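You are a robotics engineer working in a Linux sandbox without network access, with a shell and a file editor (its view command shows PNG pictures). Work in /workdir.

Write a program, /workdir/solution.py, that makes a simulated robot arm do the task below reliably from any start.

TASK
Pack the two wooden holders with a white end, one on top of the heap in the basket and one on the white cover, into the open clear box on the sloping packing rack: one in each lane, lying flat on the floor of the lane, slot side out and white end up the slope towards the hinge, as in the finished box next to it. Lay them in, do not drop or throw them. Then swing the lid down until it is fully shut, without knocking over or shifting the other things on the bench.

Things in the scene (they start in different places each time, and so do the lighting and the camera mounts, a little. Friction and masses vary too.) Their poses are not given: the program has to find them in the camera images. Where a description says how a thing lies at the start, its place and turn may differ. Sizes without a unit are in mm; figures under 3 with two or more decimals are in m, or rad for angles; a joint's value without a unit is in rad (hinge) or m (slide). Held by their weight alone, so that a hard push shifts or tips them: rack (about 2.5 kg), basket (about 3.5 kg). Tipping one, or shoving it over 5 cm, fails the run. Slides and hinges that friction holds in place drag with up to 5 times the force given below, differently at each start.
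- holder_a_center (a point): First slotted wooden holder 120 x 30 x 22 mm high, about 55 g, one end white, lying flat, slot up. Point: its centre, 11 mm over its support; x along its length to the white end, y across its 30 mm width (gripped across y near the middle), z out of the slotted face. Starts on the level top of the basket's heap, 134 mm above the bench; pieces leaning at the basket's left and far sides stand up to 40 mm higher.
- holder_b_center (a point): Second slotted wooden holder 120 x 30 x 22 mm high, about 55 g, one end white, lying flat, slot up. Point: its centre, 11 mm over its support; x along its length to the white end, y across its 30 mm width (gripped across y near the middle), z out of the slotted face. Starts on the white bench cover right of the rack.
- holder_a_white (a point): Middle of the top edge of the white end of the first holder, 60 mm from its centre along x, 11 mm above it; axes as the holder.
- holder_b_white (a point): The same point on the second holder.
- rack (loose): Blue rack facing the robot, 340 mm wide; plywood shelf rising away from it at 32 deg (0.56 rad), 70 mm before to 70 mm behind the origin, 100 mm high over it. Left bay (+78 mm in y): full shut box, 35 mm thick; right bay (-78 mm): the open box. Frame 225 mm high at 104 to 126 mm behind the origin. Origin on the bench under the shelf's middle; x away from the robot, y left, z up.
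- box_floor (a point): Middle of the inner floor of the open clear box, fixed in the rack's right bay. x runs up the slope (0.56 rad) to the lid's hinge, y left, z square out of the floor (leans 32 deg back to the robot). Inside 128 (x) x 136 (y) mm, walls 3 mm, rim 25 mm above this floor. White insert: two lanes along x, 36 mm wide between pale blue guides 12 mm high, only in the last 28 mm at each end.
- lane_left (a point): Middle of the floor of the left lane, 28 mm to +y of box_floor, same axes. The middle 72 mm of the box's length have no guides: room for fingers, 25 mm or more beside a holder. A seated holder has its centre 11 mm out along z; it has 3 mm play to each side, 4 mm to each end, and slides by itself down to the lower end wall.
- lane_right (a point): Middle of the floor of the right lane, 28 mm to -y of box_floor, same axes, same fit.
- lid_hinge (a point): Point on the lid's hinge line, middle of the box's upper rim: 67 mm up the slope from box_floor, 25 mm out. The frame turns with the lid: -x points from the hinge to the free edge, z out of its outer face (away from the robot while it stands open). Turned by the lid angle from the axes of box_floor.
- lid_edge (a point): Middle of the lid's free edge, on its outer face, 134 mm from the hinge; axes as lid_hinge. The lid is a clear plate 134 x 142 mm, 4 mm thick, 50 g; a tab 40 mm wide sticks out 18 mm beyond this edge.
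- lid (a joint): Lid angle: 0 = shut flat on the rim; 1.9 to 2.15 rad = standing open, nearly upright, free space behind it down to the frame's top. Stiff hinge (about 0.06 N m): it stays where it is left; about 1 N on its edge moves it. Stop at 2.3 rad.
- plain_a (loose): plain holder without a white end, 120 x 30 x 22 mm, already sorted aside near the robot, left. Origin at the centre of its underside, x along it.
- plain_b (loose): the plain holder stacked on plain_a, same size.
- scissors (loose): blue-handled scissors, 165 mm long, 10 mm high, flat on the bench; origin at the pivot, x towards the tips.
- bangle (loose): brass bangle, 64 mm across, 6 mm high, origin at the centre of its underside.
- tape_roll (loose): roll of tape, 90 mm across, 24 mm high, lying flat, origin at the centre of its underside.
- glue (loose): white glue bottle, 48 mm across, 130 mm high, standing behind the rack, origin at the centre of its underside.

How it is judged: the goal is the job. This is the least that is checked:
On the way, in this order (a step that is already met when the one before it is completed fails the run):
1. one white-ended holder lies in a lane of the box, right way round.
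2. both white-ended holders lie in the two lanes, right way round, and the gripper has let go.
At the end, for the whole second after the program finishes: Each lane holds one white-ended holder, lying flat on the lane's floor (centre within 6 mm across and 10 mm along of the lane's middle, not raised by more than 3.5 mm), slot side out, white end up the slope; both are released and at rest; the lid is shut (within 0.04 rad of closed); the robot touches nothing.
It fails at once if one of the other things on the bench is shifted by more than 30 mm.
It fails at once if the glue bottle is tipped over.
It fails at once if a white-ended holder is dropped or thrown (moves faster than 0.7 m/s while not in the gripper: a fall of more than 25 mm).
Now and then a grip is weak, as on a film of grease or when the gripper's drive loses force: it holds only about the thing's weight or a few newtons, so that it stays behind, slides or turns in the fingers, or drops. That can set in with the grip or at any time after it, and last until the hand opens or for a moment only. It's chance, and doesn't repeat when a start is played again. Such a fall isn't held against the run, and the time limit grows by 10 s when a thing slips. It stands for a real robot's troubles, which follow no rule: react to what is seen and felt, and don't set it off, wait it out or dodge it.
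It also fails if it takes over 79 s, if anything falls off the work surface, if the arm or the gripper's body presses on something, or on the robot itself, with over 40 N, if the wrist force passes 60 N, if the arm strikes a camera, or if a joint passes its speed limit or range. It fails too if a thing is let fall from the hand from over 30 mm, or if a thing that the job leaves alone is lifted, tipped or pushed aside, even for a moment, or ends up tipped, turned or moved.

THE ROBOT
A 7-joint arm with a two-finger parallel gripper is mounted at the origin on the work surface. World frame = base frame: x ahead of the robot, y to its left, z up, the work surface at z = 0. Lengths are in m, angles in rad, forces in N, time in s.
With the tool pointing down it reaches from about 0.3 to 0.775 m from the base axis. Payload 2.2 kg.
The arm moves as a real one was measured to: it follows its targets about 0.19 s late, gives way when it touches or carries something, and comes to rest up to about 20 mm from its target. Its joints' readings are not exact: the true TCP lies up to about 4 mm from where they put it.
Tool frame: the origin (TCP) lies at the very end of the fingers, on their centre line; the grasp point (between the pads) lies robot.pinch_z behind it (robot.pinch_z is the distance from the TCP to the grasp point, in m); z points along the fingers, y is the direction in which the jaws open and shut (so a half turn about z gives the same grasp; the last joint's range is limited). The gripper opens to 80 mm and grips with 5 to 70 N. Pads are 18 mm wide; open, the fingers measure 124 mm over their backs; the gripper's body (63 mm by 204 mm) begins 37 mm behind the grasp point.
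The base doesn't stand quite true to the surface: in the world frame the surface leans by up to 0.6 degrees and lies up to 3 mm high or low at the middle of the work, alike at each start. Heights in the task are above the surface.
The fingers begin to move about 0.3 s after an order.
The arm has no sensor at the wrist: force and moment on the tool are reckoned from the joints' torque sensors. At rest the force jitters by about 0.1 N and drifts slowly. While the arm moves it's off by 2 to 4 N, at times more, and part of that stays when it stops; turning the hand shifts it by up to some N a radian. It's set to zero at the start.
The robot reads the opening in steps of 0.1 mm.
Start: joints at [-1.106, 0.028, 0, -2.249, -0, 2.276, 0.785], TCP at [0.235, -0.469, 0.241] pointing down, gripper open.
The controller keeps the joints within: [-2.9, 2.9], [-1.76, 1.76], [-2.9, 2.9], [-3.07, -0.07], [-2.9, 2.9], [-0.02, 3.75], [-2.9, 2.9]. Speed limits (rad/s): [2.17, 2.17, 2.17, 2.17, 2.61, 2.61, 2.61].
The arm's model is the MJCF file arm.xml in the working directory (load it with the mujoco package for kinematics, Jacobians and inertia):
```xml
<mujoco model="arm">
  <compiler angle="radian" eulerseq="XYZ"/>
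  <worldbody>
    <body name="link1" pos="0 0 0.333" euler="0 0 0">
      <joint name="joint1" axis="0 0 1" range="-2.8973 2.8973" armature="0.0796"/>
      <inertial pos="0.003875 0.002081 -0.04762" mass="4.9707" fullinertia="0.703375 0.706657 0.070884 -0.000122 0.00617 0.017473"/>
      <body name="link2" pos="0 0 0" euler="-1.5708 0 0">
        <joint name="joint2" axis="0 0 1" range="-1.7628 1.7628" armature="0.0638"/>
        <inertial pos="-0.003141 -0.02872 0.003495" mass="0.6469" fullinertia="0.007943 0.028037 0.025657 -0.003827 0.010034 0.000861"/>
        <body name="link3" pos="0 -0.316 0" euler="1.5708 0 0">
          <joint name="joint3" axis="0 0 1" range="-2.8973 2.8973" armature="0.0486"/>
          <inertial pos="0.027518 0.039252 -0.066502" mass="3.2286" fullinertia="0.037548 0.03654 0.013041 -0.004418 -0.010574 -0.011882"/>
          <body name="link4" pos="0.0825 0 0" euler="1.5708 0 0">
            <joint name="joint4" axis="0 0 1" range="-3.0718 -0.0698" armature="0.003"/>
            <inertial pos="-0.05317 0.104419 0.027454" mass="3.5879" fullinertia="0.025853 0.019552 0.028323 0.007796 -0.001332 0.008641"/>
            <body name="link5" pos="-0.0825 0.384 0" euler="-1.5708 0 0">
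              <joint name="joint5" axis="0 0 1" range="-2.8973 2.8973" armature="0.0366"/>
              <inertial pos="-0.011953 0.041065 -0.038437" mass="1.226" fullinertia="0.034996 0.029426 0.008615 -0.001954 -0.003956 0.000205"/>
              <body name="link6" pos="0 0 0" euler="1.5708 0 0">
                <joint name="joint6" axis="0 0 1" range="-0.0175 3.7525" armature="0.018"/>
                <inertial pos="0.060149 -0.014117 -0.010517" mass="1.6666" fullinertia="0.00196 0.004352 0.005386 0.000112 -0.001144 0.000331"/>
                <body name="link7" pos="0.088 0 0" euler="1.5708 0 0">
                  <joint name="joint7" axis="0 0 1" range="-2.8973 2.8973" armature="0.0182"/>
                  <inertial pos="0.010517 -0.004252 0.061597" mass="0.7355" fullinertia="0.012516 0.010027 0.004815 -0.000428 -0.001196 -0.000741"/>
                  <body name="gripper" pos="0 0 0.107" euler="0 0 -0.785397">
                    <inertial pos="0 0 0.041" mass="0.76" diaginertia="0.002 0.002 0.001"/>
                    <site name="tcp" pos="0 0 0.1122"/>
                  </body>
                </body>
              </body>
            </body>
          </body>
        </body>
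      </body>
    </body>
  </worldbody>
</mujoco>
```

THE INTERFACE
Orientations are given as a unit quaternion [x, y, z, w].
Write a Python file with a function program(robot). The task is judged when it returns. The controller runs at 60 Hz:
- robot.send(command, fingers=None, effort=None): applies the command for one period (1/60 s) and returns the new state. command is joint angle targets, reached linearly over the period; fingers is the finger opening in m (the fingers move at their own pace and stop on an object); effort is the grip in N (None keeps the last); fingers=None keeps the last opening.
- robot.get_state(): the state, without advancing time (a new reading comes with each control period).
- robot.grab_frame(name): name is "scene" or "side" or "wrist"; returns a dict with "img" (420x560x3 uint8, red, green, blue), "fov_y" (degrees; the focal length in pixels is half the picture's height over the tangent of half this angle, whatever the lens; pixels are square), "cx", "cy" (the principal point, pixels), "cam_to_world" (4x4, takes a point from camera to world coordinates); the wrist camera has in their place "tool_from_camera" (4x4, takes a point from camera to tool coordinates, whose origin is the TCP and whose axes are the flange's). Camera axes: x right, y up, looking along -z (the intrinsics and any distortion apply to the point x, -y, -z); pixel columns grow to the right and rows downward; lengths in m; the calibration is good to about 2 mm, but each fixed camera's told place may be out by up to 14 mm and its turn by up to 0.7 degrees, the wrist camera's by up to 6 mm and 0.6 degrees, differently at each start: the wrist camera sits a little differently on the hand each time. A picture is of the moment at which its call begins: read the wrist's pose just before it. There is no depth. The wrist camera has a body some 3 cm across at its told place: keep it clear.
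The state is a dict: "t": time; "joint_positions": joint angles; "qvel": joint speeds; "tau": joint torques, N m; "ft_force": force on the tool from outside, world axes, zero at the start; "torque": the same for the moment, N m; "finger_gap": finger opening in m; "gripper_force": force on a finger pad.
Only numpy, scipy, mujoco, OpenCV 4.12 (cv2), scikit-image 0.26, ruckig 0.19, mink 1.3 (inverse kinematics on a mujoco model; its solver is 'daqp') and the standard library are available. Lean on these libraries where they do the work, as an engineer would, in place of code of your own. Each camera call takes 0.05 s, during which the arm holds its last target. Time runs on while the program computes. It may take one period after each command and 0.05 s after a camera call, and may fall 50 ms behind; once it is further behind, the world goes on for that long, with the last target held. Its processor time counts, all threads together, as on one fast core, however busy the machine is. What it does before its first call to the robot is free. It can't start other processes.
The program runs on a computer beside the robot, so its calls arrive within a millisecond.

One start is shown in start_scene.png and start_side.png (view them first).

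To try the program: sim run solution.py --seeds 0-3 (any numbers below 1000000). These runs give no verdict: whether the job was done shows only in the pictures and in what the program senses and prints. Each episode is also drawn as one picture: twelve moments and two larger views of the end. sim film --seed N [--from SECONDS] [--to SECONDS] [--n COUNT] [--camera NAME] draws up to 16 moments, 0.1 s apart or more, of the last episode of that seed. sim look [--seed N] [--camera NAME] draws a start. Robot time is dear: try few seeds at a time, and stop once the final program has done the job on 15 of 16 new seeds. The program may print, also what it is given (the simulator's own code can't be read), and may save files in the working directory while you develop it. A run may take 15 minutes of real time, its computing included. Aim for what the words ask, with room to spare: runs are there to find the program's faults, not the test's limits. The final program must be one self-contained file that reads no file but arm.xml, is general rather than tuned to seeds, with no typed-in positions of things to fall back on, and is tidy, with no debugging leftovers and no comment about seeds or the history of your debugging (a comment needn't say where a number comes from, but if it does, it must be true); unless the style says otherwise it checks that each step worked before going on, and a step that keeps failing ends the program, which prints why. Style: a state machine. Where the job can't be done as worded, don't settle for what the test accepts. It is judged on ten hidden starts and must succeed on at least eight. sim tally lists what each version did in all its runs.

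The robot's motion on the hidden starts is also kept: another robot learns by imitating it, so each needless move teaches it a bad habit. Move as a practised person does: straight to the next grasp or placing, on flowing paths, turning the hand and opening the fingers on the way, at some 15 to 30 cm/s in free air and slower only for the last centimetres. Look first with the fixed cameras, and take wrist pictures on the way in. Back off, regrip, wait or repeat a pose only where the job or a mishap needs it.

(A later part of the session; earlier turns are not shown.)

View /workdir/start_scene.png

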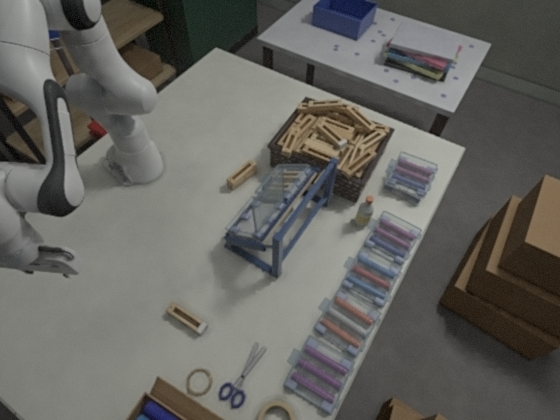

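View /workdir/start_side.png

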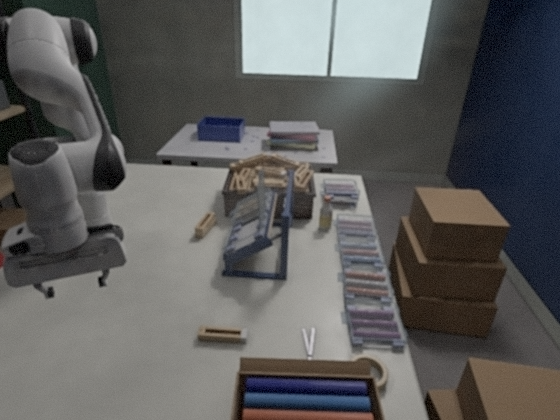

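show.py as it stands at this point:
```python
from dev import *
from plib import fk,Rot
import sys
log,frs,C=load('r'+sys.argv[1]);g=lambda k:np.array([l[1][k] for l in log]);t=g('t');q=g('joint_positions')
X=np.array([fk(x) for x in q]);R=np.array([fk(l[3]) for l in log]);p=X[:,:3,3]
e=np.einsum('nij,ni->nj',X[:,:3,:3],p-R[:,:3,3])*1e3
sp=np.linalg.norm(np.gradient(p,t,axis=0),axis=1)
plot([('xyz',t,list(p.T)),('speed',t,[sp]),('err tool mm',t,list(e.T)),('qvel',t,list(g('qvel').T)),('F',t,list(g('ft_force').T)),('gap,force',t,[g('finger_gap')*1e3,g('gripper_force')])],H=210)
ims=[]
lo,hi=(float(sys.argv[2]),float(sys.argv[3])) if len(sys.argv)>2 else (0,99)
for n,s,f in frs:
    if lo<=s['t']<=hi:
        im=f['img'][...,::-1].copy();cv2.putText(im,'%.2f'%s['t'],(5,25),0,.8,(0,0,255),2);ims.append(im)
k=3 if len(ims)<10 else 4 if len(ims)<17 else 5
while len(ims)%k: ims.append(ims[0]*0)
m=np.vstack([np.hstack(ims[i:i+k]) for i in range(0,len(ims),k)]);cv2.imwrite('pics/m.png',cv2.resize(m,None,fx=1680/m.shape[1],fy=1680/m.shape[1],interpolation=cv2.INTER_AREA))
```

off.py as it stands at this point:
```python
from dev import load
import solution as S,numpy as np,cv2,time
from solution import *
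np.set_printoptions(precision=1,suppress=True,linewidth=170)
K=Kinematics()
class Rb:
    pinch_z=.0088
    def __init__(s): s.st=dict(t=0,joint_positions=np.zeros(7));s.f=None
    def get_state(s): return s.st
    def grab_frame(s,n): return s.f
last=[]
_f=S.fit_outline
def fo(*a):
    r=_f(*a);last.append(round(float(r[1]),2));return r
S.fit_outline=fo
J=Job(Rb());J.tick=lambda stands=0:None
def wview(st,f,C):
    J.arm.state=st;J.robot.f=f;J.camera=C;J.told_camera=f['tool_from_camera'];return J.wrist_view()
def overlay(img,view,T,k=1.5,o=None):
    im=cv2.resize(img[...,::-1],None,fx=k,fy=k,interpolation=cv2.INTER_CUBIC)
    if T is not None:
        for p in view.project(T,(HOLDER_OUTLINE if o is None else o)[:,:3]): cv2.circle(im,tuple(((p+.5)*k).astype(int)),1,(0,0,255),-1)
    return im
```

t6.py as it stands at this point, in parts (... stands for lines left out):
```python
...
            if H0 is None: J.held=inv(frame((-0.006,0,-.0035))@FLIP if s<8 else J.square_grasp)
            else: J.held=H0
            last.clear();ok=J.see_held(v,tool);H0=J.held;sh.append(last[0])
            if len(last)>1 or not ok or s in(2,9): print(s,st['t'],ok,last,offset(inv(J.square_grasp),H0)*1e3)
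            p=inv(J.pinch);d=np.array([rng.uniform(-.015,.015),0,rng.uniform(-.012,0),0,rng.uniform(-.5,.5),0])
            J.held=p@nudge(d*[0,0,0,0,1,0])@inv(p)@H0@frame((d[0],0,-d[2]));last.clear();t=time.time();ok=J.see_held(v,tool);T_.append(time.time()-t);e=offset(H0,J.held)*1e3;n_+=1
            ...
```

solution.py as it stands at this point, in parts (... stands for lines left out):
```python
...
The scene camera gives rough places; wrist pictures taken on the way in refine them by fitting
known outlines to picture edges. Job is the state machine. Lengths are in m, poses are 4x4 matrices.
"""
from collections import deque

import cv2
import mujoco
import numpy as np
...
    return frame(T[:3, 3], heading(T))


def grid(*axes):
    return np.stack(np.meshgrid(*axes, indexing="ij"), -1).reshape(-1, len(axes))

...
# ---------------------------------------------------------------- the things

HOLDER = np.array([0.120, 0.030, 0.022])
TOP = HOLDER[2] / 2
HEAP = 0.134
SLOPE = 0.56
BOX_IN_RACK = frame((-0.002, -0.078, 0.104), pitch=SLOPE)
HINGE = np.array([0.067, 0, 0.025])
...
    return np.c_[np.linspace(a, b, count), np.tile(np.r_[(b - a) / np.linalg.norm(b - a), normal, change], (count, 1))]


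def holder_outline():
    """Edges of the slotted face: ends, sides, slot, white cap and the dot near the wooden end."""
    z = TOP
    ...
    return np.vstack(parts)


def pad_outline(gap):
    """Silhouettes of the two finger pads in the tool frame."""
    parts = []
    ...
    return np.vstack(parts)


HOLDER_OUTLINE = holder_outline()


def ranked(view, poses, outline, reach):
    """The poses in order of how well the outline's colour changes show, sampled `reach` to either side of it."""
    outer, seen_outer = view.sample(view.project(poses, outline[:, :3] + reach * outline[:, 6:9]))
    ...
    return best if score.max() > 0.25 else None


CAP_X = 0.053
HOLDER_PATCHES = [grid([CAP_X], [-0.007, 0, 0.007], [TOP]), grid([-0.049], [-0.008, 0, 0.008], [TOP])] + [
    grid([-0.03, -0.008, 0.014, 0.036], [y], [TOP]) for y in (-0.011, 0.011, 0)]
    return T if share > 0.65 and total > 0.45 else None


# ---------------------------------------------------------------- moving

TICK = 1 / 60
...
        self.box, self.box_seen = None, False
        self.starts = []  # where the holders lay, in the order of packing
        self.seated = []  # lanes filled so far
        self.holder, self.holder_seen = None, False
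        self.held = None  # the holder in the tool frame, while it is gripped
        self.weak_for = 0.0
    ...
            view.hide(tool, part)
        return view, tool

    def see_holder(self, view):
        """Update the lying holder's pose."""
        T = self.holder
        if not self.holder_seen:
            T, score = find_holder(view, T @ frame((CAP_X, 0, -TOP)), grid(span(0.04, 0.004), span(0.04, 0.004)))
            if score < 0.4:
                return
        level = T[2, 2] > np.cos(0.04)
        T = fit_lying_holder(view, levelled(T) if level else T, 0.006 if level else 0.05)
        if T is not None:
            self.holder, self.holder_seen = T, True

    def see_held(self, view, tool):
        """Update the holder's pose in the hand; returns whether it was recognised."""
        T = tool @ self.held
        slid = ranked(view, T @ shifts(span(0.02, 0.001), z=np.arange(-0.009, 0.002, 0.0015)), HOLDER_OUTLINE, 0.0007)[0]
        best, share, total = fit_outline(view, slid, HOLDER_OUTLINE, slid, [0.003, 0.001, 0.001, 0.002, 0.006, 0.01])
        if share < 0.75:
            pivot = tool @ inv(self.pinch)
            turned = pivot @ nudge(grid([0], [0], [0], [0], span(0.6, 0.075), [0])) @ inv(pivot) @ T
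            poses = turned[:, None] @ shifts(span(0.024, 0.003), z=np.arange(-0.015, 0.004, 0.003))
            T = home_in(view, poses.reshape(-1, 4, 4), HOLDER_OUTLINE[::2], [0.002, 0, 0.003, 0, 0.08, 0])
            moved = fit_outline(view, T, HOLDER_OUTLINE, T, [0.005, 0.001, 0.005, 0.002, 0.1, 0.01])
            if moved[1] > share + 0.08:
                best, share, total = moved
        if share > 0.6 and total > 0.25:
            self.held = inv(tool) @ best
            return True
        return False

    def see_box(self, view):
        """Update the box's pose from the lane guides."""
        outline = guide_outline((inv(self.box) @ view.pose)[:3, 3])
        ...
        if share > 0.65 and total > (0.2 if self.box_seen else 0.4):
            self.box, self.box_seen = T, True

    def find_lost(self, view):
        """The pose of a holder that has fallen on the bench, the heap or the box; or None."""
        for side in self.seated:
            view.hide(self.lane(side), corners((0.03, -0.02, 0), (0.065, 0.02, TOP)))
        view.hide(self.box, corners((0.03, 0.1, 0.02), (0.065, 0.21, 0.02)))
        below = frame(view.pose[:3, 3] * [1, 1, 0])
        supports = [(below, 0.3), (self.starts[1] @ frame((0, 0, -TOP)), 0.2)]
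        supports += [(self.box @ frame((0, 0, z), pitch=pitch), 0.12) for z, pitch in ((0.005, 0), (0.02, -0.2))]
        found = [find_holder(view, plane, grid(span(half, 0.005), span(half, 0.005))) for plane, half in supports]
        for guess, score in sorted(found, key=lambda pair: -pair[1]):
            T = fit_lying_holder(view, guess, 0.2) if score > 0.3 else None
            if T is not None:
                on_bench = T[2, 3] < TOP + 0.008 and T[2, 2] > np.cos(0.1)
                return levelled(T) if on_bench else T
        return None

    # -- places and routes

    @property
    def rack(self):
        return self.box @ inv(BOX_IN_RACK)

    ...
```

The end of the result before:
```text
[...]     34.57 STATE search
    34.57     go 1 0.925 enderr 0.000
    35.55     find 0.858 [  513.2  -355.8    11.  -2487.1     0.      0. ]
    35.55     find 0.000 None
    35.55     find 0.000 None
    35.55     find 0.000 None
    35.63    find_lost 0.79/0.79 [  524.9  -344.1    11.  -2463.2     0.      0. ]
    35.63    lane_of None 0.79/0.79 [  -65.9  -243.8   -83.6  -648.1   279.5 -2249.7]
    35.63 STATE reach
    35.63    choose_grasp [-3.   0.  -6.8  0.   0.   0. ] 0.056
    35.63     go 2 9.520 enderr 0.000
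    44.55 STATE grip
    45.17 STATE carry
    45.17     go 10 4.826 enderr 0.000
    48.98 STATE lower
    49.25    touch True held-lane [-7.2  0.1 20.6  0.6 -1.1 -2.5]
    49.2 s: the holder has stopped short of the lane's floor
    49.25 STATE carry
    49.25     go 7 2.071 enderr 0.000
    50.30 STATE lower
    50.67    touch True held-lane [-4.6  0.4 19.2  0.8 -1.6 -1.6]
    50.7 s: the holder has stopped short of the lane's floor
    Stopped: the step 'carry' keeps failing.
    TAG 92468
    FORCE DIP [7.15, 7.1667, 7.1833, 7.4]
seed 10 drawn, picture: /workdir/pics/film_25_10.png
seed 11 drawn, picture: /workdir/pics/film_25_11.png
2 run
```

```bash
cd /workdir; python show.py 10 5 99; cp pics/m.png pics/m1.png; python show.py 11 19 21
```

View /workdir/pics/m1.png

View /workdir/pics/m.png

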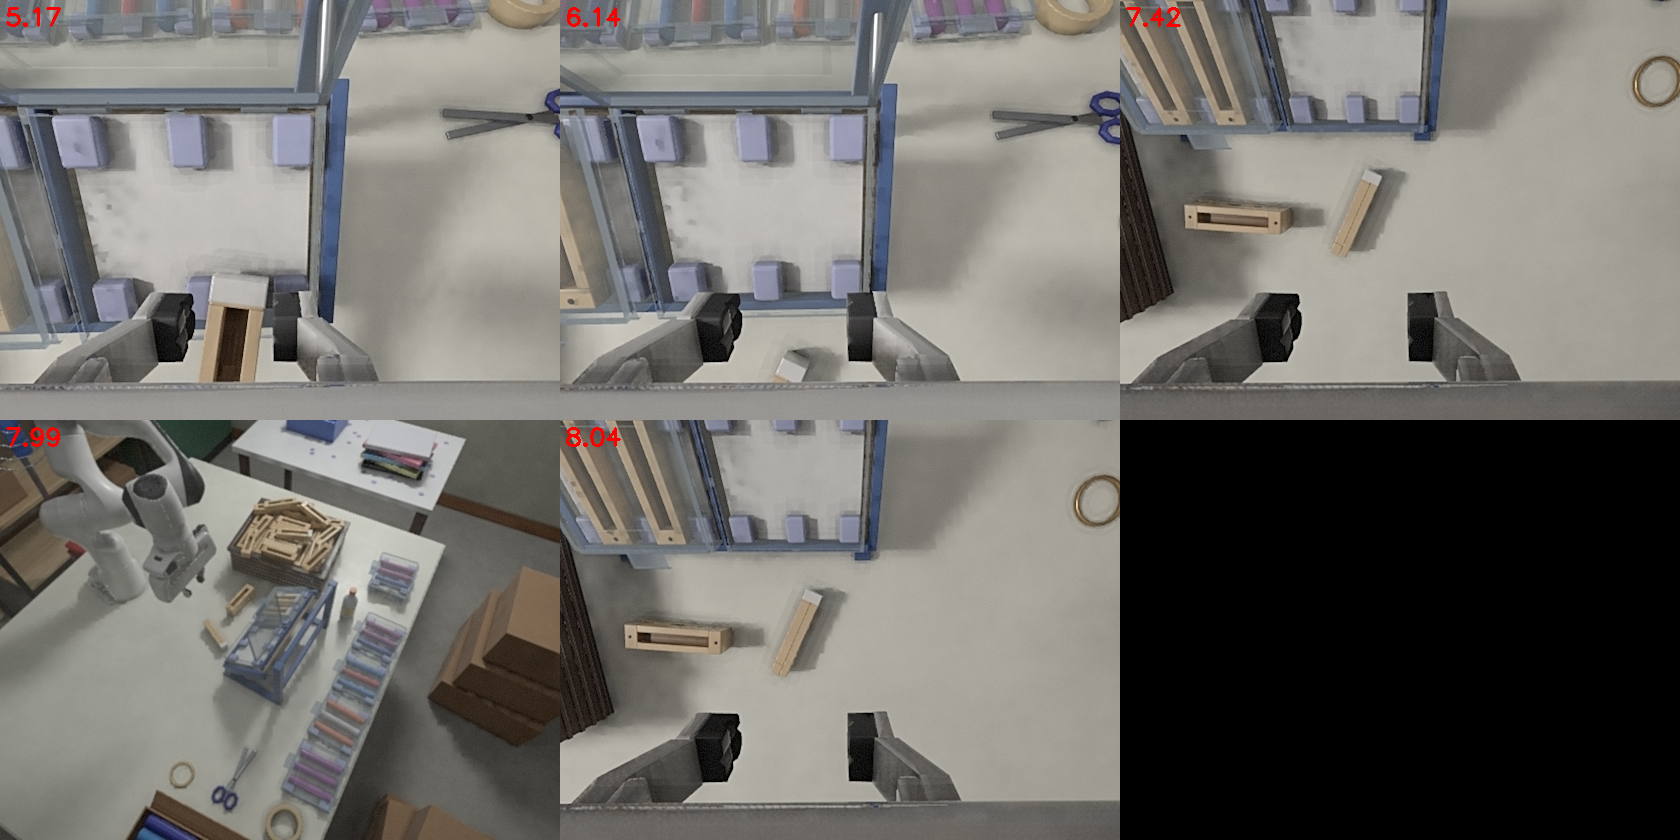

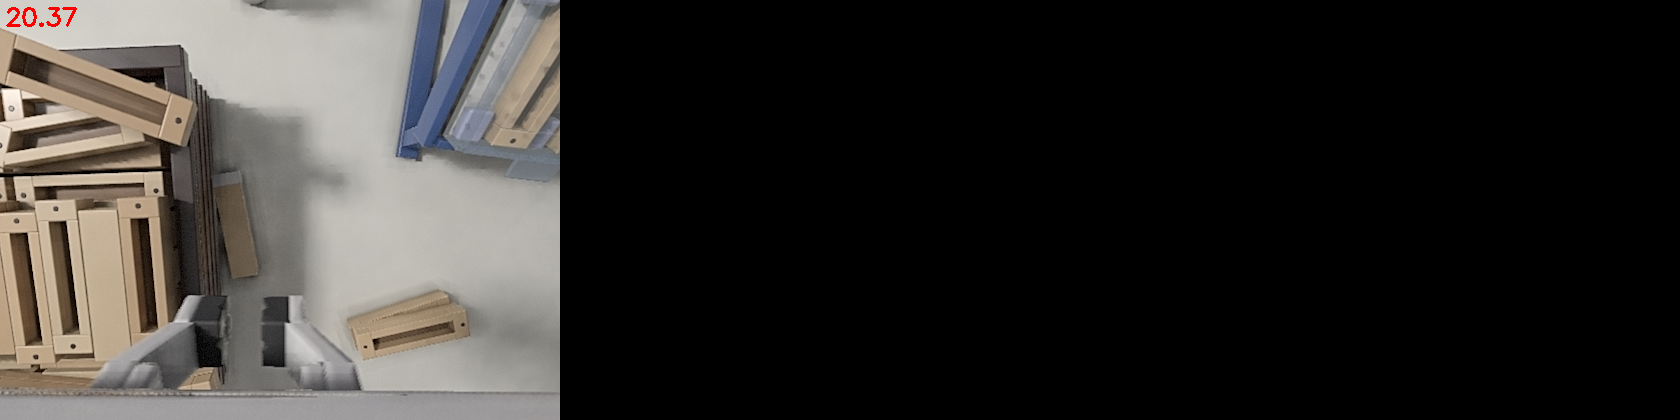

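```bash
cd /workdir; cp data/r10.pkl data/drop10.pkl; cp data/r11.pkl data/drop11.pkl; cp data/log10.txt data/drop10.txt; cp data/log11.txt data/drop11.txt; python - <<'E'
s=open('solution.py').read()
def rep(a,b):
    global s
    assert s.count(a)>=1,a
    s=s.replace(a,b)
def between(a,b,new):
    global s
    i=s.index(a);j=s.index(b,i);s=s[:i]+new+s[j:]
between('def holder_outline','def pad_outline','''class Face:
    """A long face of a holder as it looks from above, in a frame at the holder's centre with z out of that face."""

    def __init__(self, width, height, slotted):
        self.width, self.top, self.slotted = width, height / 2, slotted
        y, z = width / 2, height / 2
        parts = [edge((0.0466, 0.003 - y, z), (0.0466, y - 0.003, z), (-1, 0, 0), BROWNER, 8)]
        for s in (-1, 1):
            parts += [edge((s * 0.0602, 0.003 - y, z), (s * 0.0602, y - 0.003, z), (s, 0, 0), ANY, 6),
                      edge((-0.056, s * y, z), (0.042, s * y, z), (0, s, 0), ANY, 18),
                      edge((0.048, s * (y + 0.0004), z), (0.058, s * (y + 0.0004), z), (0, s, 0), ANY, 4)]
        if slotted:
            parts += [edge((-0.036, s * 0.007, z), (0.041, s * 0.007, z), (0, s, 0), LIGHTER, 16) for s in (-1, 1)]
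            parts += [edge((0.0448, -0.004, z), (0.0448, 0.004, z), (1, 0, 0), LIGHTER, 4)]
            parts += [[[-0.0544 + 0.002 * c, 0.002 * s, z, -s, c, 0, c, s, 0, *LIGHTER]] for c, s, _ in RING[::2]]
        self.outline = np.vstack(parts)
        self.patches = [grid([CAP_X], [-y / 2, 0, y / 2], [z]), grid([-0.049], [-y / 2, 0, y / 2], [z])] + [
            grid([-0.03, -0.008, 0.014, 0.036], [across], [z]) for across in (0.004 - y, y - 0.004, 0)]

    def score(self, view, poses):
        """How much the picture looks like this face, white end included, at each pose (0 to 1)."""
        values, _ = view.sample(view.project(poses, np.vstack(self.patches)))
        values[..., BRIGHT] = np.log(values[..., BRIGHT] + 1e-3)
        cap, butt, right, left, middle = np.split(values, np.cumsum([len(p) for p in self.patches])[:-1], axis=1)
        body = np.hstack([butt, right, left, middle])[..., WOOD]
        tint = np.maximum(body.mean(1, keepdims=True), 0.45)
        wooden = np.clip(body / (0.8 * tint), 0, 1).mean(1)
        white = np.clip(1 - np.abs(cap[..., WOOD]) / tint, 0, 1).mean(1)
        rails = np.minimum(right, left)[..., BRIGHT]
        light = np.clip(1 + (cap[..., BRIGHT].mean(1) - rails.mean(1)) / 0.5, 0, 1)
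        if self.slotted:
            dark = np.tanh((rails - middle[..., BRIGHT]) / 0.25).clip(0)
            pattern = np.sqrt(dark.mean(1) * dark[:, -1])
        else:
            pattern = np.clip(1 - np.hstack([right, left, middle])[..., BRIGHT].std(1) / 0.4, 0, 1)
        return wooden ** 4 * white * light * pattern

    def find(self, view, support, xy, bedded=False):
        """Best pose and score of a holder lying on the plane `support` with its white end at one of its points xy.

        A bedded holder has wood all round its white end."""
        caps = np.c_[xy, np.full(len(xy), 2 * self.top)]
        values, seen = view.sample(view.project(support, caps[:, None] + np.vstack([np.zeros(3), 0.025 * RING])))
        middle, around = values[:, 0, WOOD], values[:, 1:, WOOD]
        tint = np.percentile(around, 15, axis=1) if bedded else around.max(1)
        likely = seen[:, 0] & (tint > 0.25) & (np.abs(middle) < 0.7 * tint)
        if not self.slotted:  # with no slot to go by, the white must also differ from the bench's
            likely &= values[:, 0, LILAC] > np.median(values[:, 1:, LILAC], axis=1) + 0.08
        if not likely.any():
            return None, 0.0
        turns = support @ shifts(yaw=np.arange(48) * np.pi / 24) @ frame((-CAP_X, 0, -self.top))
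        poses = np.tile(turns, (likely.sum(), 1, 1))
        poses[:, :3, 3] += np.repeat(caps[likely] @ support[:3, :3].T, len(turns), 0)
        score = np.concatenate([self.score(view, part) for part in np.array_split(poses, len(poses) // 8000 + 1)])
        poses = poses[np.argmax(score)] @ shifts(span(0.006, 0.002), span(0.003, 0.001), yaw=span(0.09, 0.03))
        score = self.score(view, poses)
        return poses[np.argmax(score)], score.max()

    def fit(self, view, guess, tilt):
        """Exact pose, or None, from a guess whose roll and pitch are good to about `tilt`; and the fit's quality."""
        near = shifts(span(0.006, 0.002), span(0.0045, 0.0015), span(0.006, 0.006), span(0.04, 0.04))
        if tilt > 0.1:
            rng = np.random.default_rng(0)
            poses = guess @ nudge(rng.normal(size=(2500, 6)) * [0.003, 0.002, 0, tilt / 2, tilt, 0.04])
            poses[:, :3, 3] += rng.normal(0, 0.06, (len(poses), 1)) * (guess - view.pose)[:3, 3]
            T = home_in(view, poses, self.outline, [0.002, 0.001, 0.004, 0.06, 0.06, 0.02])
        else:
            T = ranked(view, guess @ near, self.outline, 0.0015)[0]
        T, share, total = fit_outline(view, T, self.outline, guess, [0.02, 0.02, 0.02, tilt / 2, tilt, 0.1])
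        good = share > 0.65 and total > 0.45 and self.score(view, T[None])[0] > 0.45
        return (T, share) if good else (None, 0.0)


SLOT_UP = Face(HOLDER[1], HOLDER[2], True)
BACK_UP = Face(HOLDER[1], HOLDER[2], False)
SIDE_UP = Face(HOLDER[2], HOLDER[1], False)


''')
rep('HOLDER_OUTLINE = holder_outline()\n\n\n','')
between('CAP_X = 0.053','# ---------------------------------------------------------------- moving','')
rep('TOP = HOLDER[2] / 2\n','TOP = HOLDER[2] / 2\nCAP_X = 0.053  # middle of the white end\n')
between('    def see_holder','    def see_box','''    def see_holder(self, view):
        """Update the lying holder's pose."""
        T = self.holder
        if not self.holder_seen:
            around = grid(span(0.04, 0.004), span(0.04, 0.004))
            T, score = self.face.find(view, T @ frame((CAP_X, 0, -self.face.top)), around)
            if score < 0.4:
                return
        T, _ = self.face.fit(view, levelled(T), 0.006) if is_level(T) else self.face.fit(view, T, 0.05)
        if T is not None:
            self.holder, self.holder_seen = T, True

    def see_held(self, view, tool):
        """Update the holder's pose in the hand, where it may slide or turn; returns whether it was recognised."""
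        outline, before, cap = SLOT_UP.outline, tool @ self.held, frame((CAP_X, 0, TOP))
        slid = before @ shifts(span(0.022, 0.001), z=np.arange(-0.034, 0.021, 0.002))
        slid = ranked(view, slid, outline[outline[:, 0] > 0.035], 0.0007)[0]
        turns = nudge(grid(span(0.001, 0.001), [0], span(0.003, 0.001), [0], span(0.6, 0.05), [0]))
        T = ranked(view, slid @ cap @ turns @ inv(cap), outline, 0.0007)[0]
        T, share, total = fit_outline(view, T, outline, T, [0.003, 0.001, 0.003, 0.002, 0.05, 0.01])
        unturned = fit_outline(view, slid, outline, slid, [0.003, 0.001, 0.001, 0.002, 0.004, 0.01])
        if abs(offset(before, T)[4]) < 0.05 or share < unturned[1] + 0.03:
            T, share, total = unturned
        if share < 0.6 or total < 0.25 or SLOT_UP.score(view, T[None] @ frame((0.001, 0, 0)))[0] < 0.15:
            return False
        self.held = inv(tool) @ T
        return True

''')
between('    def find_lost','    # -- places and routes','''    def find_lost(self, view):
        """Look for a holder that has fallen on the bench, the heap or the box; returns whether one was found."""
        for side in self.seated:
            view.hide(self.lane(side), corners((0.03, -0.02, 0), (0.065, 0.02, TOP)))
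        view.hide(self.box, corners((-0.07, 0.085, 0), (0.07, 0.23, 0.03)))
        bench, heap = (frame(view.pose[:3, 3] * [1, 1, 0]), 0.3), (self.starts[1] @ frame((0, 0, -TOP)), 0.18)
        in_box = [(self.box @ frame((0, 0, z), pitch=pitch), 0.11) for z, pitch in ((0.005, 0), (0.02, -0.2))]
        for faces in ([SLOT_UP], [BACK_UP, SIDE_UP]):
            fits = []
            for face, support in product(faces, [bench, heap] + in_box):
                guess, score = face.find(view, support[0], grid(*[span(support[1], 0.005)] * 2))
                if score > 0.3:
                    fits.append((*face.fit(view, guess, 0.006 if support is bench else 0.2), face))
            T, _, face = max(fits, key=lambda fit: fit[1], default=(None, 0, None))
            if T is not None:
                self.holder, self.face, self.holder_seen = T, face, True
                return True
        return False

''')
rep('from collections import deque\n','from collections import deque\nfrom itertools import product\n')
rep('''def grid(*axes):''','''def is_level(T):
    return T[2, 2] > np.cos(0.04)


def grid(*axes):''')
rep('self.holder, self.holder_seen = None, False','self.holder, self.face, self.holder_seen = None, SLOT_UP, False')
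open('solution.py','w').write(s)
E
OMP_NUM_THREADS=1 python - <<'E'
import re
s=open('t6.py').read().replace(" or s in(2,9)","").replace("len(last)>1 or not ok","not ok or abs(offset(inv(J.square_grasp),H0)[4])>.03");open('t6.py','w').write(s)
E
OMP_NUM_THREADS=1 python t6.py
cat > t8.py <<'E'
from off import *
import re,sys
_fi=S.Face.find
def fi(s,*a):
    r=_fi(s,*a)
    if r[1]>.3: print('    find',s.slotted,s.width,round(float(r[1]),2),r[0][:3,3]*1e3)
    return r
S.Face.find=fi
ims=[]
for name in sys.argv[1:]:
    log,frs,C=load(name);txt=open(f'data/{name}.txt').read()
    v=np.array(re.findall(r'see_box \S+ \[(.*)\]',txt)[-1].split(),float)*1e-3 if 'see_box' in txt else np.array(re.findall(r'survey \[(.*?)\]',txt)[-1].split(),float)*1e-3
    J.box=frame(v[:3],v[3],.56);a=np.array(re.findall(r'find \S+ \[(.*)\]',txt)[1].split(),float)*1e-3;J.starts=[None,frame(a[:3]+[0,0,.005],a[3])]
    for t in re.findall(r'([\d.]+)    find_lost',txt):
        n,st,f=[x for x in frs if x[1]['t']<float(t) and x[0]=='wrist'][-1]
        J.seated=[-1] if re.search(r'([\d.]+)    lane_of -1',txt) and float(re.search(r'([\d.]+)    lane_of -1',txt)[1])<float(t) else []
        v,tool=wview(st,f,C);last.clear();t0=time.time();ok=J.find_lost(v);print(name,t,ok,last,round(time.time()-t0,2),(J.face.slotted,J.face.width,J.holder[:3,3]*1e3,Rotation.from_matrix(J.holder[:3,:3]).as_euler('ZYX')*1e3) if ok else '')
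        ims.append(overlay(f['img'],v,J.holder if ok else None,1,J.face.outline))
while len(ims)%3: ims.append(ims[0]*0)
cv2.imwrite('pics/m.png',np.vstack([np.hstack(ims[i:i+3]) for i in range(0,len(ims),3)]))
E
OMP_NUM_THREADS=1 python t8.py drop10 drop11
```

View /workdir/pics/m.png

```text
   perturbed 2 12.9333 True [0.72, 0.52] [ -6.6   0.   -6.2   0.  480.7   0. ] [   4.1    0.1   -1.    -0.2 -163.5   -5.4]
   perturbed 2 13.8 True [0.68, 0.54] [  8.3   0.   -4.6   0.  417.3   0. ] [   5.1    0.3   -6.     1.3 -240.8   -5.9]
   perturbed 3 4.4167 True [0.7, 0.51] [-13.1   0.   -4.3   0.  352.6   0. ] [   3.     0.3   -6.1    0.3 -178.2   -5. ]
   perturbed 3 11.2167 True [0.85, 0.56] [ -9.3   0.  -11.    0.  355.2   0. ] [  0.3   0.2  -2.    0.6 -34.8  -2.3]
   perturbed 3 12.8 False [0.82, 0.83] [ 10.8   0.   -1.5   0.  -28.1   0. ] [10.7  0.   1.   0.  28.1  0. ]
   perturbed 3 13.65 False [0.85, 0.78] [ 13.9   0.  -10.2   0.  -17.8   0. ] [14.   0.   9.9 -0.  17.8  0. ]
4 4.8417 False [0.95, 0.92] [ 2.4  0.2 -3.9 -0.1  0.   3.5]
   perturbed 4 4.8417 False [0.93, 0.76] [  -7.6    0.    -2.8    0.  -288.3    0. ] [ -8.4   0.    3.5   1.  288.3   0. ]
4 5.0583 False [0.93, 0.94] [ 2.4  0.2 -3.9 -0.1  0.   3.5]
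   perturbed 4 5.0583 False [0.94, 0.64] [  9.9   0.  -11.2   0.  325.5   0. ] [   7.4    0.    15.9   -1.1 -325.5   -0. ]
4 5.2917 False [0.97, 0.97] [ 2.4  0.2 -3.9 -0.1  0.   3.5]
   perturbed 4 5.2917 False [0.95, 0.76] [ -10.1    0.    -7.5    0.  -183.3    0. ] [ -9.7  -0.    8.3   0.6 183.3   0. ]
   perturbed 4 10.975 True [0.84, 0.84] [   5.7    0.    -9.9    0.  -103.7    0. ] [ -1.   -0.3   3.8   0.3 102.8   6.7]
   perturbed 4 12.325 False [0.88, 0.84] [-14.8   0.   -8.9   0.  -78.8   0. ] [-14.8   0.    9.6  -0.1  78.8   0. ]
4 12.4917 False [0.91, 0.89] [ 1.9  0.2 -7.2 -0.   0.3 -1.5]
   perturbed 4 12.4917 False [0.92, 0.88] [ -11.8    0.    -4.4    0.  -119.6    0. ] [-12.3  -0.    5.3  -0.2 119.6   0. ]
4 12.725 False [0.92, 0.94] [ 1.9  0.2 -7.2 -0.   0.3 -1.5]
   perturbed 4 12.725 False [0.94, 0.89] [  6.8   0.   -4.2   0.  -68.8   0. ] [ 6.4 -0.   3.4 -0.1 68.8  0. ]
4 12.925 False [0.92, 0.91] [ 1.9  0.2 -7.2 -0.   0.3 -1.5]
   perturbed 4 12.925 True [0.7, 0.71] [ 11.    0.   -4.4   0.  310.3   0. ] [   6.2    0.7   -9.3    3.2 -309.5  -16.9]
4 13.1917 False [0.88, 0.88] [ 1.9  0.2 -7.2 -0.   0.3 -1.5]
   perturbed 4 13.1917 False [0.88, 0.61] [  -4.7    0.    -5.5    0.  -303.7    0. ] [ -5.9  -0.    5.6  -0.5 303.7   0. ]
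5 3.6417 False [0.95, 0.92] [ 3.   0.  -3.3  0.   0.   0. ]
   perturbed 5 3.6417 False [0.95, 0.61] [  14.9    0.    -9.1    0.  -243.1    0. ] [ 15.2   0.    3.9   0.  243.1   0. ]
5 4.7917 False [1.0, 1.0] [ 3.   0.  -3.3  0.   0.   0. ]
   perturbed 5 4.7917 False [1.0, 0.76] [-12.8   0.   -8.9   0.  263.1   0. ] [ -13.5    0.     7.     0.  -263.1    0. ]
5 5.0083 False [1.0, 1.0] [ 3.   0.  -3.3  0.   0.   0. ]
   perturbed 5 5.0083 False [1.0, 0.84] [   5.9    0.   -10.5    0.  -123.8    0. ] [  6.5   0.    8.9   0.  123.8   0. ]
5 5.225 False [0.98, 0.98] [ 3.   0.  -3.3  0.   0.   0. ]
   perturbed 5 5.225 False [0.98, 1.0] [ -2.4   0.   -4.    0.  -44.1   0. ] [-2.4  0.   3.9  0.  44.1  0. ]
5 5.4417 False [0.97, 0.97] [ 3.   0.  -3.3  0.   0.   0. ]
   perturbed 5 5.4417 False [0.97, 0.75] [  2.6   0.   -1.9   0.  226.5   0. ] [   3.1    0.     3.9    0.  -226.5    0. ]
5 5.7083 False [0.94, 0.94] [ 3.   0.  -3.3  0.   0.   0. ]
   perturbed 5 5.7083 False [0.94, 0.78] [  -4.     0.    -6.6    0.  -132.3    0. ] [ -3.9   0.    6.4   0.  132.3   0. ]
5 13.2417 False [0.92, 0.94] [ 1.6 -0.  -3.2 -0.  -0.5 -1.2]
   perturbed 5 13.2417 True [0.92, 0.87] [-5.6  0.  -8.2  0.  76.7  0. ] [  0.2   0.3  -5.7   0.2 -19.3  -2.4]
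5 13.4083 False [0.88, 0.88] [ 1.6 -0.  -3.2 -0.  -0.5 -1.2]
   perturbed 5 13.4083 True [0.88, 0.68] [ 14.2   0.   -2.7   0.  291.1   0. ] [  1.1   0.3  -5.9   0.4 -69.2   0.1]
5 13.625 False [0.92, 0.92] [ 1.6 -0.  -3.2 -0.  -0.5 -1.2]
   perturbed 5 13.625 True [0.88, 0.56] [  7.8   0.   -4.8   0.  417.7   0. ] [  0.6   0.3  -6.5   1.  -44.5  -4.8]
5 13.8417 False [0.89, 0.89] [ 1.6 -0.  -3.2 -0.  -0.5 -1.2]
   perturbed 5 13.8417 False [0.89, 0.63] [   5.7    0.    -6.     0.  -422.9    0. ] [  5.1  -0.    1.7  -0.5 422.9   0. ]
5 14.1083 False [0.91, 0.89] [ 1.6 -0.  -3.2 -0.  -0.5 -1.2]
   perturbed 5 14.1083 True [0.74, 0.57] [  -0.3    0.    -9.4    0.  -367.3    0. ] [   3.9    0.5   -9.8    0.2 -213.8   -6.8]
   perturbed 6 13.45 True [0.77, 0.54] [ -5.7   0.   -7.3   0.  440.9   0. ] [   4.4    0.2   -6.4   -0.  -231.    -1. ]
   perturbed 7 5.175 False [0.98, 0.95] [ -1.6   0.   -7.5   0.  -22.9   0. ] [-1.5 -0.   7.4  0.  22.9  0. ]
   perturbed 7 11.025 True [0.88, 0.86] [-11.2   0.   -9.3   0.   62.1   0. ] [  0.7   0.3  -3.1   0.  -62.2  -5.3]
8 3.2667 False [0.97, 0.95] [0. 0. 0. 0. 0. 0.]
   perturbed 8 3.2667 False [0.97, 0.78] [-14.    0.   -9.8   0.  174.7   0. ] [ -15.2    0.     7.7    0.  -174.7    0. ]
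8 4.3 False [0.86, 0.79] [0. 0. 0. 0. 0. 0.]
   perturbed 8 4.3 True [0.62, 0.51] [  2.1   0.  -10.1   0.  452.    0. ] [   5.7    0.4   -2.9    0.5 -223.5   -5.1]
8 4.4667 False [0.88, 0.84] [0. 0. 0. 0. 0. 0.]
   perturbed 8 4.4667 False [0.92, 0.46] [ -10.4    0.    -5.9    0.  -356.     0. ] [ -8.6   0.    8.2   0.  356.    0. ]
8 4.6667 False [0.94, 0.92] [0. 0. 0. 0. 0. 0.]
   perturbed 8 4.6667 False [0.92, 0.6] [   6.5    0.    -8.7    0.  -365.9    0. ] [  8.3   0.    4.8   0.  365.9   0. ]
8 4.9333 False [0.94, 0.89] [0. 0. 0. 0. 0. 0.]
   perturbed 8 4.9333 False [0.94, 0.64] [ -13.6    0.    -9.9    0.  -308.2    0. ] [-10.7   0.   12.8   0.  308.2   0. ]
8 5.2 False [0.95, 0.95] [0. 0. 0. 0. 0. 0.]
   perturbed 8 5.2 False [0.94, 0.46] [  1.1   0.   -6.6   0.  457.3   0. ] [  -1.3    0.     7.9    0.  -457.3    0. ]
8 12.6167 False [0.94, 0.91] [-1.3  0.2 -2.3 -0.   0.5  2. ]
   perturbed 8 12.6167 False [0.98, 0.5] [  10.4    0.    -0.7    0.  -477.4    0. ] [  7.4   0.   -4.4   0.9 477.4   0. ]
8 12.8167 False [0.97, 0.97] [-1.3  0.2 -2.3 -0.   0.5  2. ]
   perturbed 8 12.8167 False [0.95, 0.65] [ -11.5    0.    -7.7    0.  -406.4    0. ] [ -9.3  -0.   11.2   0.8 406.4   0. ]
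8 13.0333 False [0.92, 0.94] [-1.3  0.2 -2.3 -0.   0.5  2. ]
   perturbed 8 13.0333 False [0.92, 0.78] [   3.     0.    -8.9    0.  -235.7    0. ] [  3.9  -0.    7.6   0.5 235.7   0. ]
8 13.25 False [0.95, 0.97] [-1.3  0.2 -2.3 -0.   0.5  2. ]
   perturbed 8 13.25 False [0.95, 0.72] [ -6.4   0.  -10.8   0.  240.9   0. ] [  -7.8    0.     9.5   -0.5 -240.9   -0. ]
8 13.55 False [1.0, 1.0] [-1.3  0.2 -2.3 -0.   0.5  2. ]
   perturbed 8 13.55 False [0.98, 0.65] [   4.5    0.    -4.7    0.  -466.     0. ] [  4.1   0.    1.9   0.9 466.    0. ]
   perturbed 9 3.1667 False [0.92, 0.65] [  -2.1    0.    -3.8    0.  -343.7    0. ] [ -1.6  -0.    3.7   0.3 343.7   0. ]
9 4.6833 False [0.9, 0.9] [-1.   0.2 -0.3 -0.   0.   0.7]
   perturbed 9 4.6833 False [0.88, 0.57] [  -3.4    0.   -11.8    0.  -418.1    0. ] [  0.5  -0.   11.5   0.3 418.1   0. ]
9 4.8667 False [0.88, 0.88] [-1.   0.2 -0.3 -0.   0.   0.7]
   perturbed 9 4.8667 False [0.88, 0.92] [ -8.5   0.   -7.    0.  -36.8   0. ] [-8.3 -0.   7.3  0.  36.8  0. ]
9 5.1167 False [0.77, 0.87] [-1.   0.2 -0.3 -0.   0.   0.7]
   perturbed 9 5.1167 False [0.87, 0.56] [  11.5    0.    -8.2    0.  -478.5    0. ] [ 12.7  -0.    1.3   0.3 478.5   0. ]
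9 5.3333 False [0.95, 0.95] [-1.   0.2 -0.3 -0.   0.   0.7]
   perturbed 9 5.3333 False [0.95, 0.55] [   9.8    0.   -11.3    0.  -407.     0. ] [ 12.4  -0.    5.8   0.3 407.    0. ]
9 5.5833 False [0.97, 0.97] [-1.   0.2 -0.3 -0.   0.   0.7]
   perturbed 9 5.5833 False [0.97, 0.71] [  13.9    0.    -3.     0.  -162.1    0. ] [ 13.8   0.    0.4   0.1 162.1   0. ]
9 11.85 False [0.98, 1.0] [0. 0. 0. 0. 0. 0.]
9 13.2667 False [0.77, 0.77] [0. 0. 0. 0. 0. 0.]
   perturbed 9 13.2667 False [0.66, 0.57] [  11.2    0.    -7.     0.  -418.     0. ] [ 12.    0.    0.8   0.  418.    0. ]
9 19.15 False [0.98, 0.95] [0. 0. 0. 0. 0. 0.]
9 20.6 False [0.82, 0.83] [0. 0. 0. 0. 0. 0.]
   perturbed 9 20.6 False [0.72, 0.62] [ -11.6    0.    -6.4    0.  -407.9    0. ] [ -9.1   0.    9.5   0.  407.9   0. ]
9 20.8 False [0.78, 0.85] [0. 0. 0. 0. 0. 0.]
   perturbed 9 20.8 False [0.87, 0.59] [   4.     0.    -4.6    0.  -467.9    0. ] [  4.4   0.    1.2   0.  467.9   0. ]
9 21.0 False [0.77, 0.85] [0. 0. 0. 0. 0. 0.]
   perturbed 9 21.0 True [0.63, 0.49] [  9.2   0.   -2.6   0.  415.3   0. ] [   5.1    0.3   -5.2   -0.  -250.8    0.1]
9 21.2167 False [0.82, 0.83] [0. 0. 0. 0. 0. 0.]
   perturbed 9 21.2167 False [0.82, 0.66] [   5.1    0.    -3.7    0.  -336.3    0. ] [  5.2   0.    0.9   0.  336.3   0. ]
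9 21.4833 False [0.78, 0.83] [0. 0. 0. 0. 0. 0.]
   perturbed 9 21.4833 True [0.68, 0.51] [-14.3   0.  -11.2   0.  464.5   0. ] [   4.9    0.4   -5.5    0.5 -246.9   -4.5]
52 98 [0.8 0.8 0.8 0.8 0.8 0.8 0.8 0.8 0.8 0.8 0.8 0.8] 0.028826961711961394
    find False 0.03 0.5 [ 829.9 -395.9   11. ]
    find False 0.022 0.52 [ 815.7 -384.4   15. ]
drop10 6.19 False [0.35, 0.38] 0.22 
    find True 0.03 0.36 [400.1  90.4  11. ]
    find True 0.03 0.44 [551.7  64.8 133.5]
    find False 0.03 0.62 [406.3 -32.6  11. ]
    find False 0.03 0.36 [415.8 -37.8  84. ]
    find False 0.022 0.85 [404.6 -30.9  15. ]
    find False 0.022 0.84 [424.3 -39.1  41.1]
    find False 0.022 0.82 [418.4 -42.6  89.3]
drop10 7.61 True [0.41, 1.0, 0.67, 0.55, 1.0, 0.95, 1.0] 0.55 (False, np.float64(0.022), array([403.3, -32.7,  18.5]), array([-470.4,    0. ,    0. ]))
    find True 0.03 0.96 [ 526.  -335.1   11. ]
drop11 4.95 True [0.98] 0.19 (True, np.float64(0.03), array([ 522. , -335.8,   11.6]), array([670.6,   0.2,   0. ]))
    find True 0.03 0.97 [ 528.2 -340.8   11. ]
drop11 8.38 True [0.97] 0.12 (True, np.float64(0.03), array([ 527.4, -340.4,   12.9]), array([685.4,   2. ,   0. ]))
    find True 0.03 0.83 [319.4 118.8  11. ]
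    find True 0.03 0.6 [539.4 366.  150. ]
    find False 0.03 0.72 [460.9 304.4  11. ]
    find False 0.03 0.44 [535.5 345.3 150. ]
    find False 0.022 0.81 [463.2 303.1  15. ]
    find False 0.022 0.43 [533.1 355.2 154. ]
drop11 20.75 True [0.71, 0.34, 0.95, 0.53, 0.62, 0.33] 0.96 (False, np.float64(0.03), array([461.2, 303.2,  17.5]), array([147.1,  -0.8,   0.1]))
    find True 0.03 0.84 [ 529.8 -339.    11. ]
drop11 30.72 False [0.76] 0.24 
    find True 0.03 0.86 [ 512.6 -355.1   11. ]
drop11 35.63 False [0.75] 0.23
```

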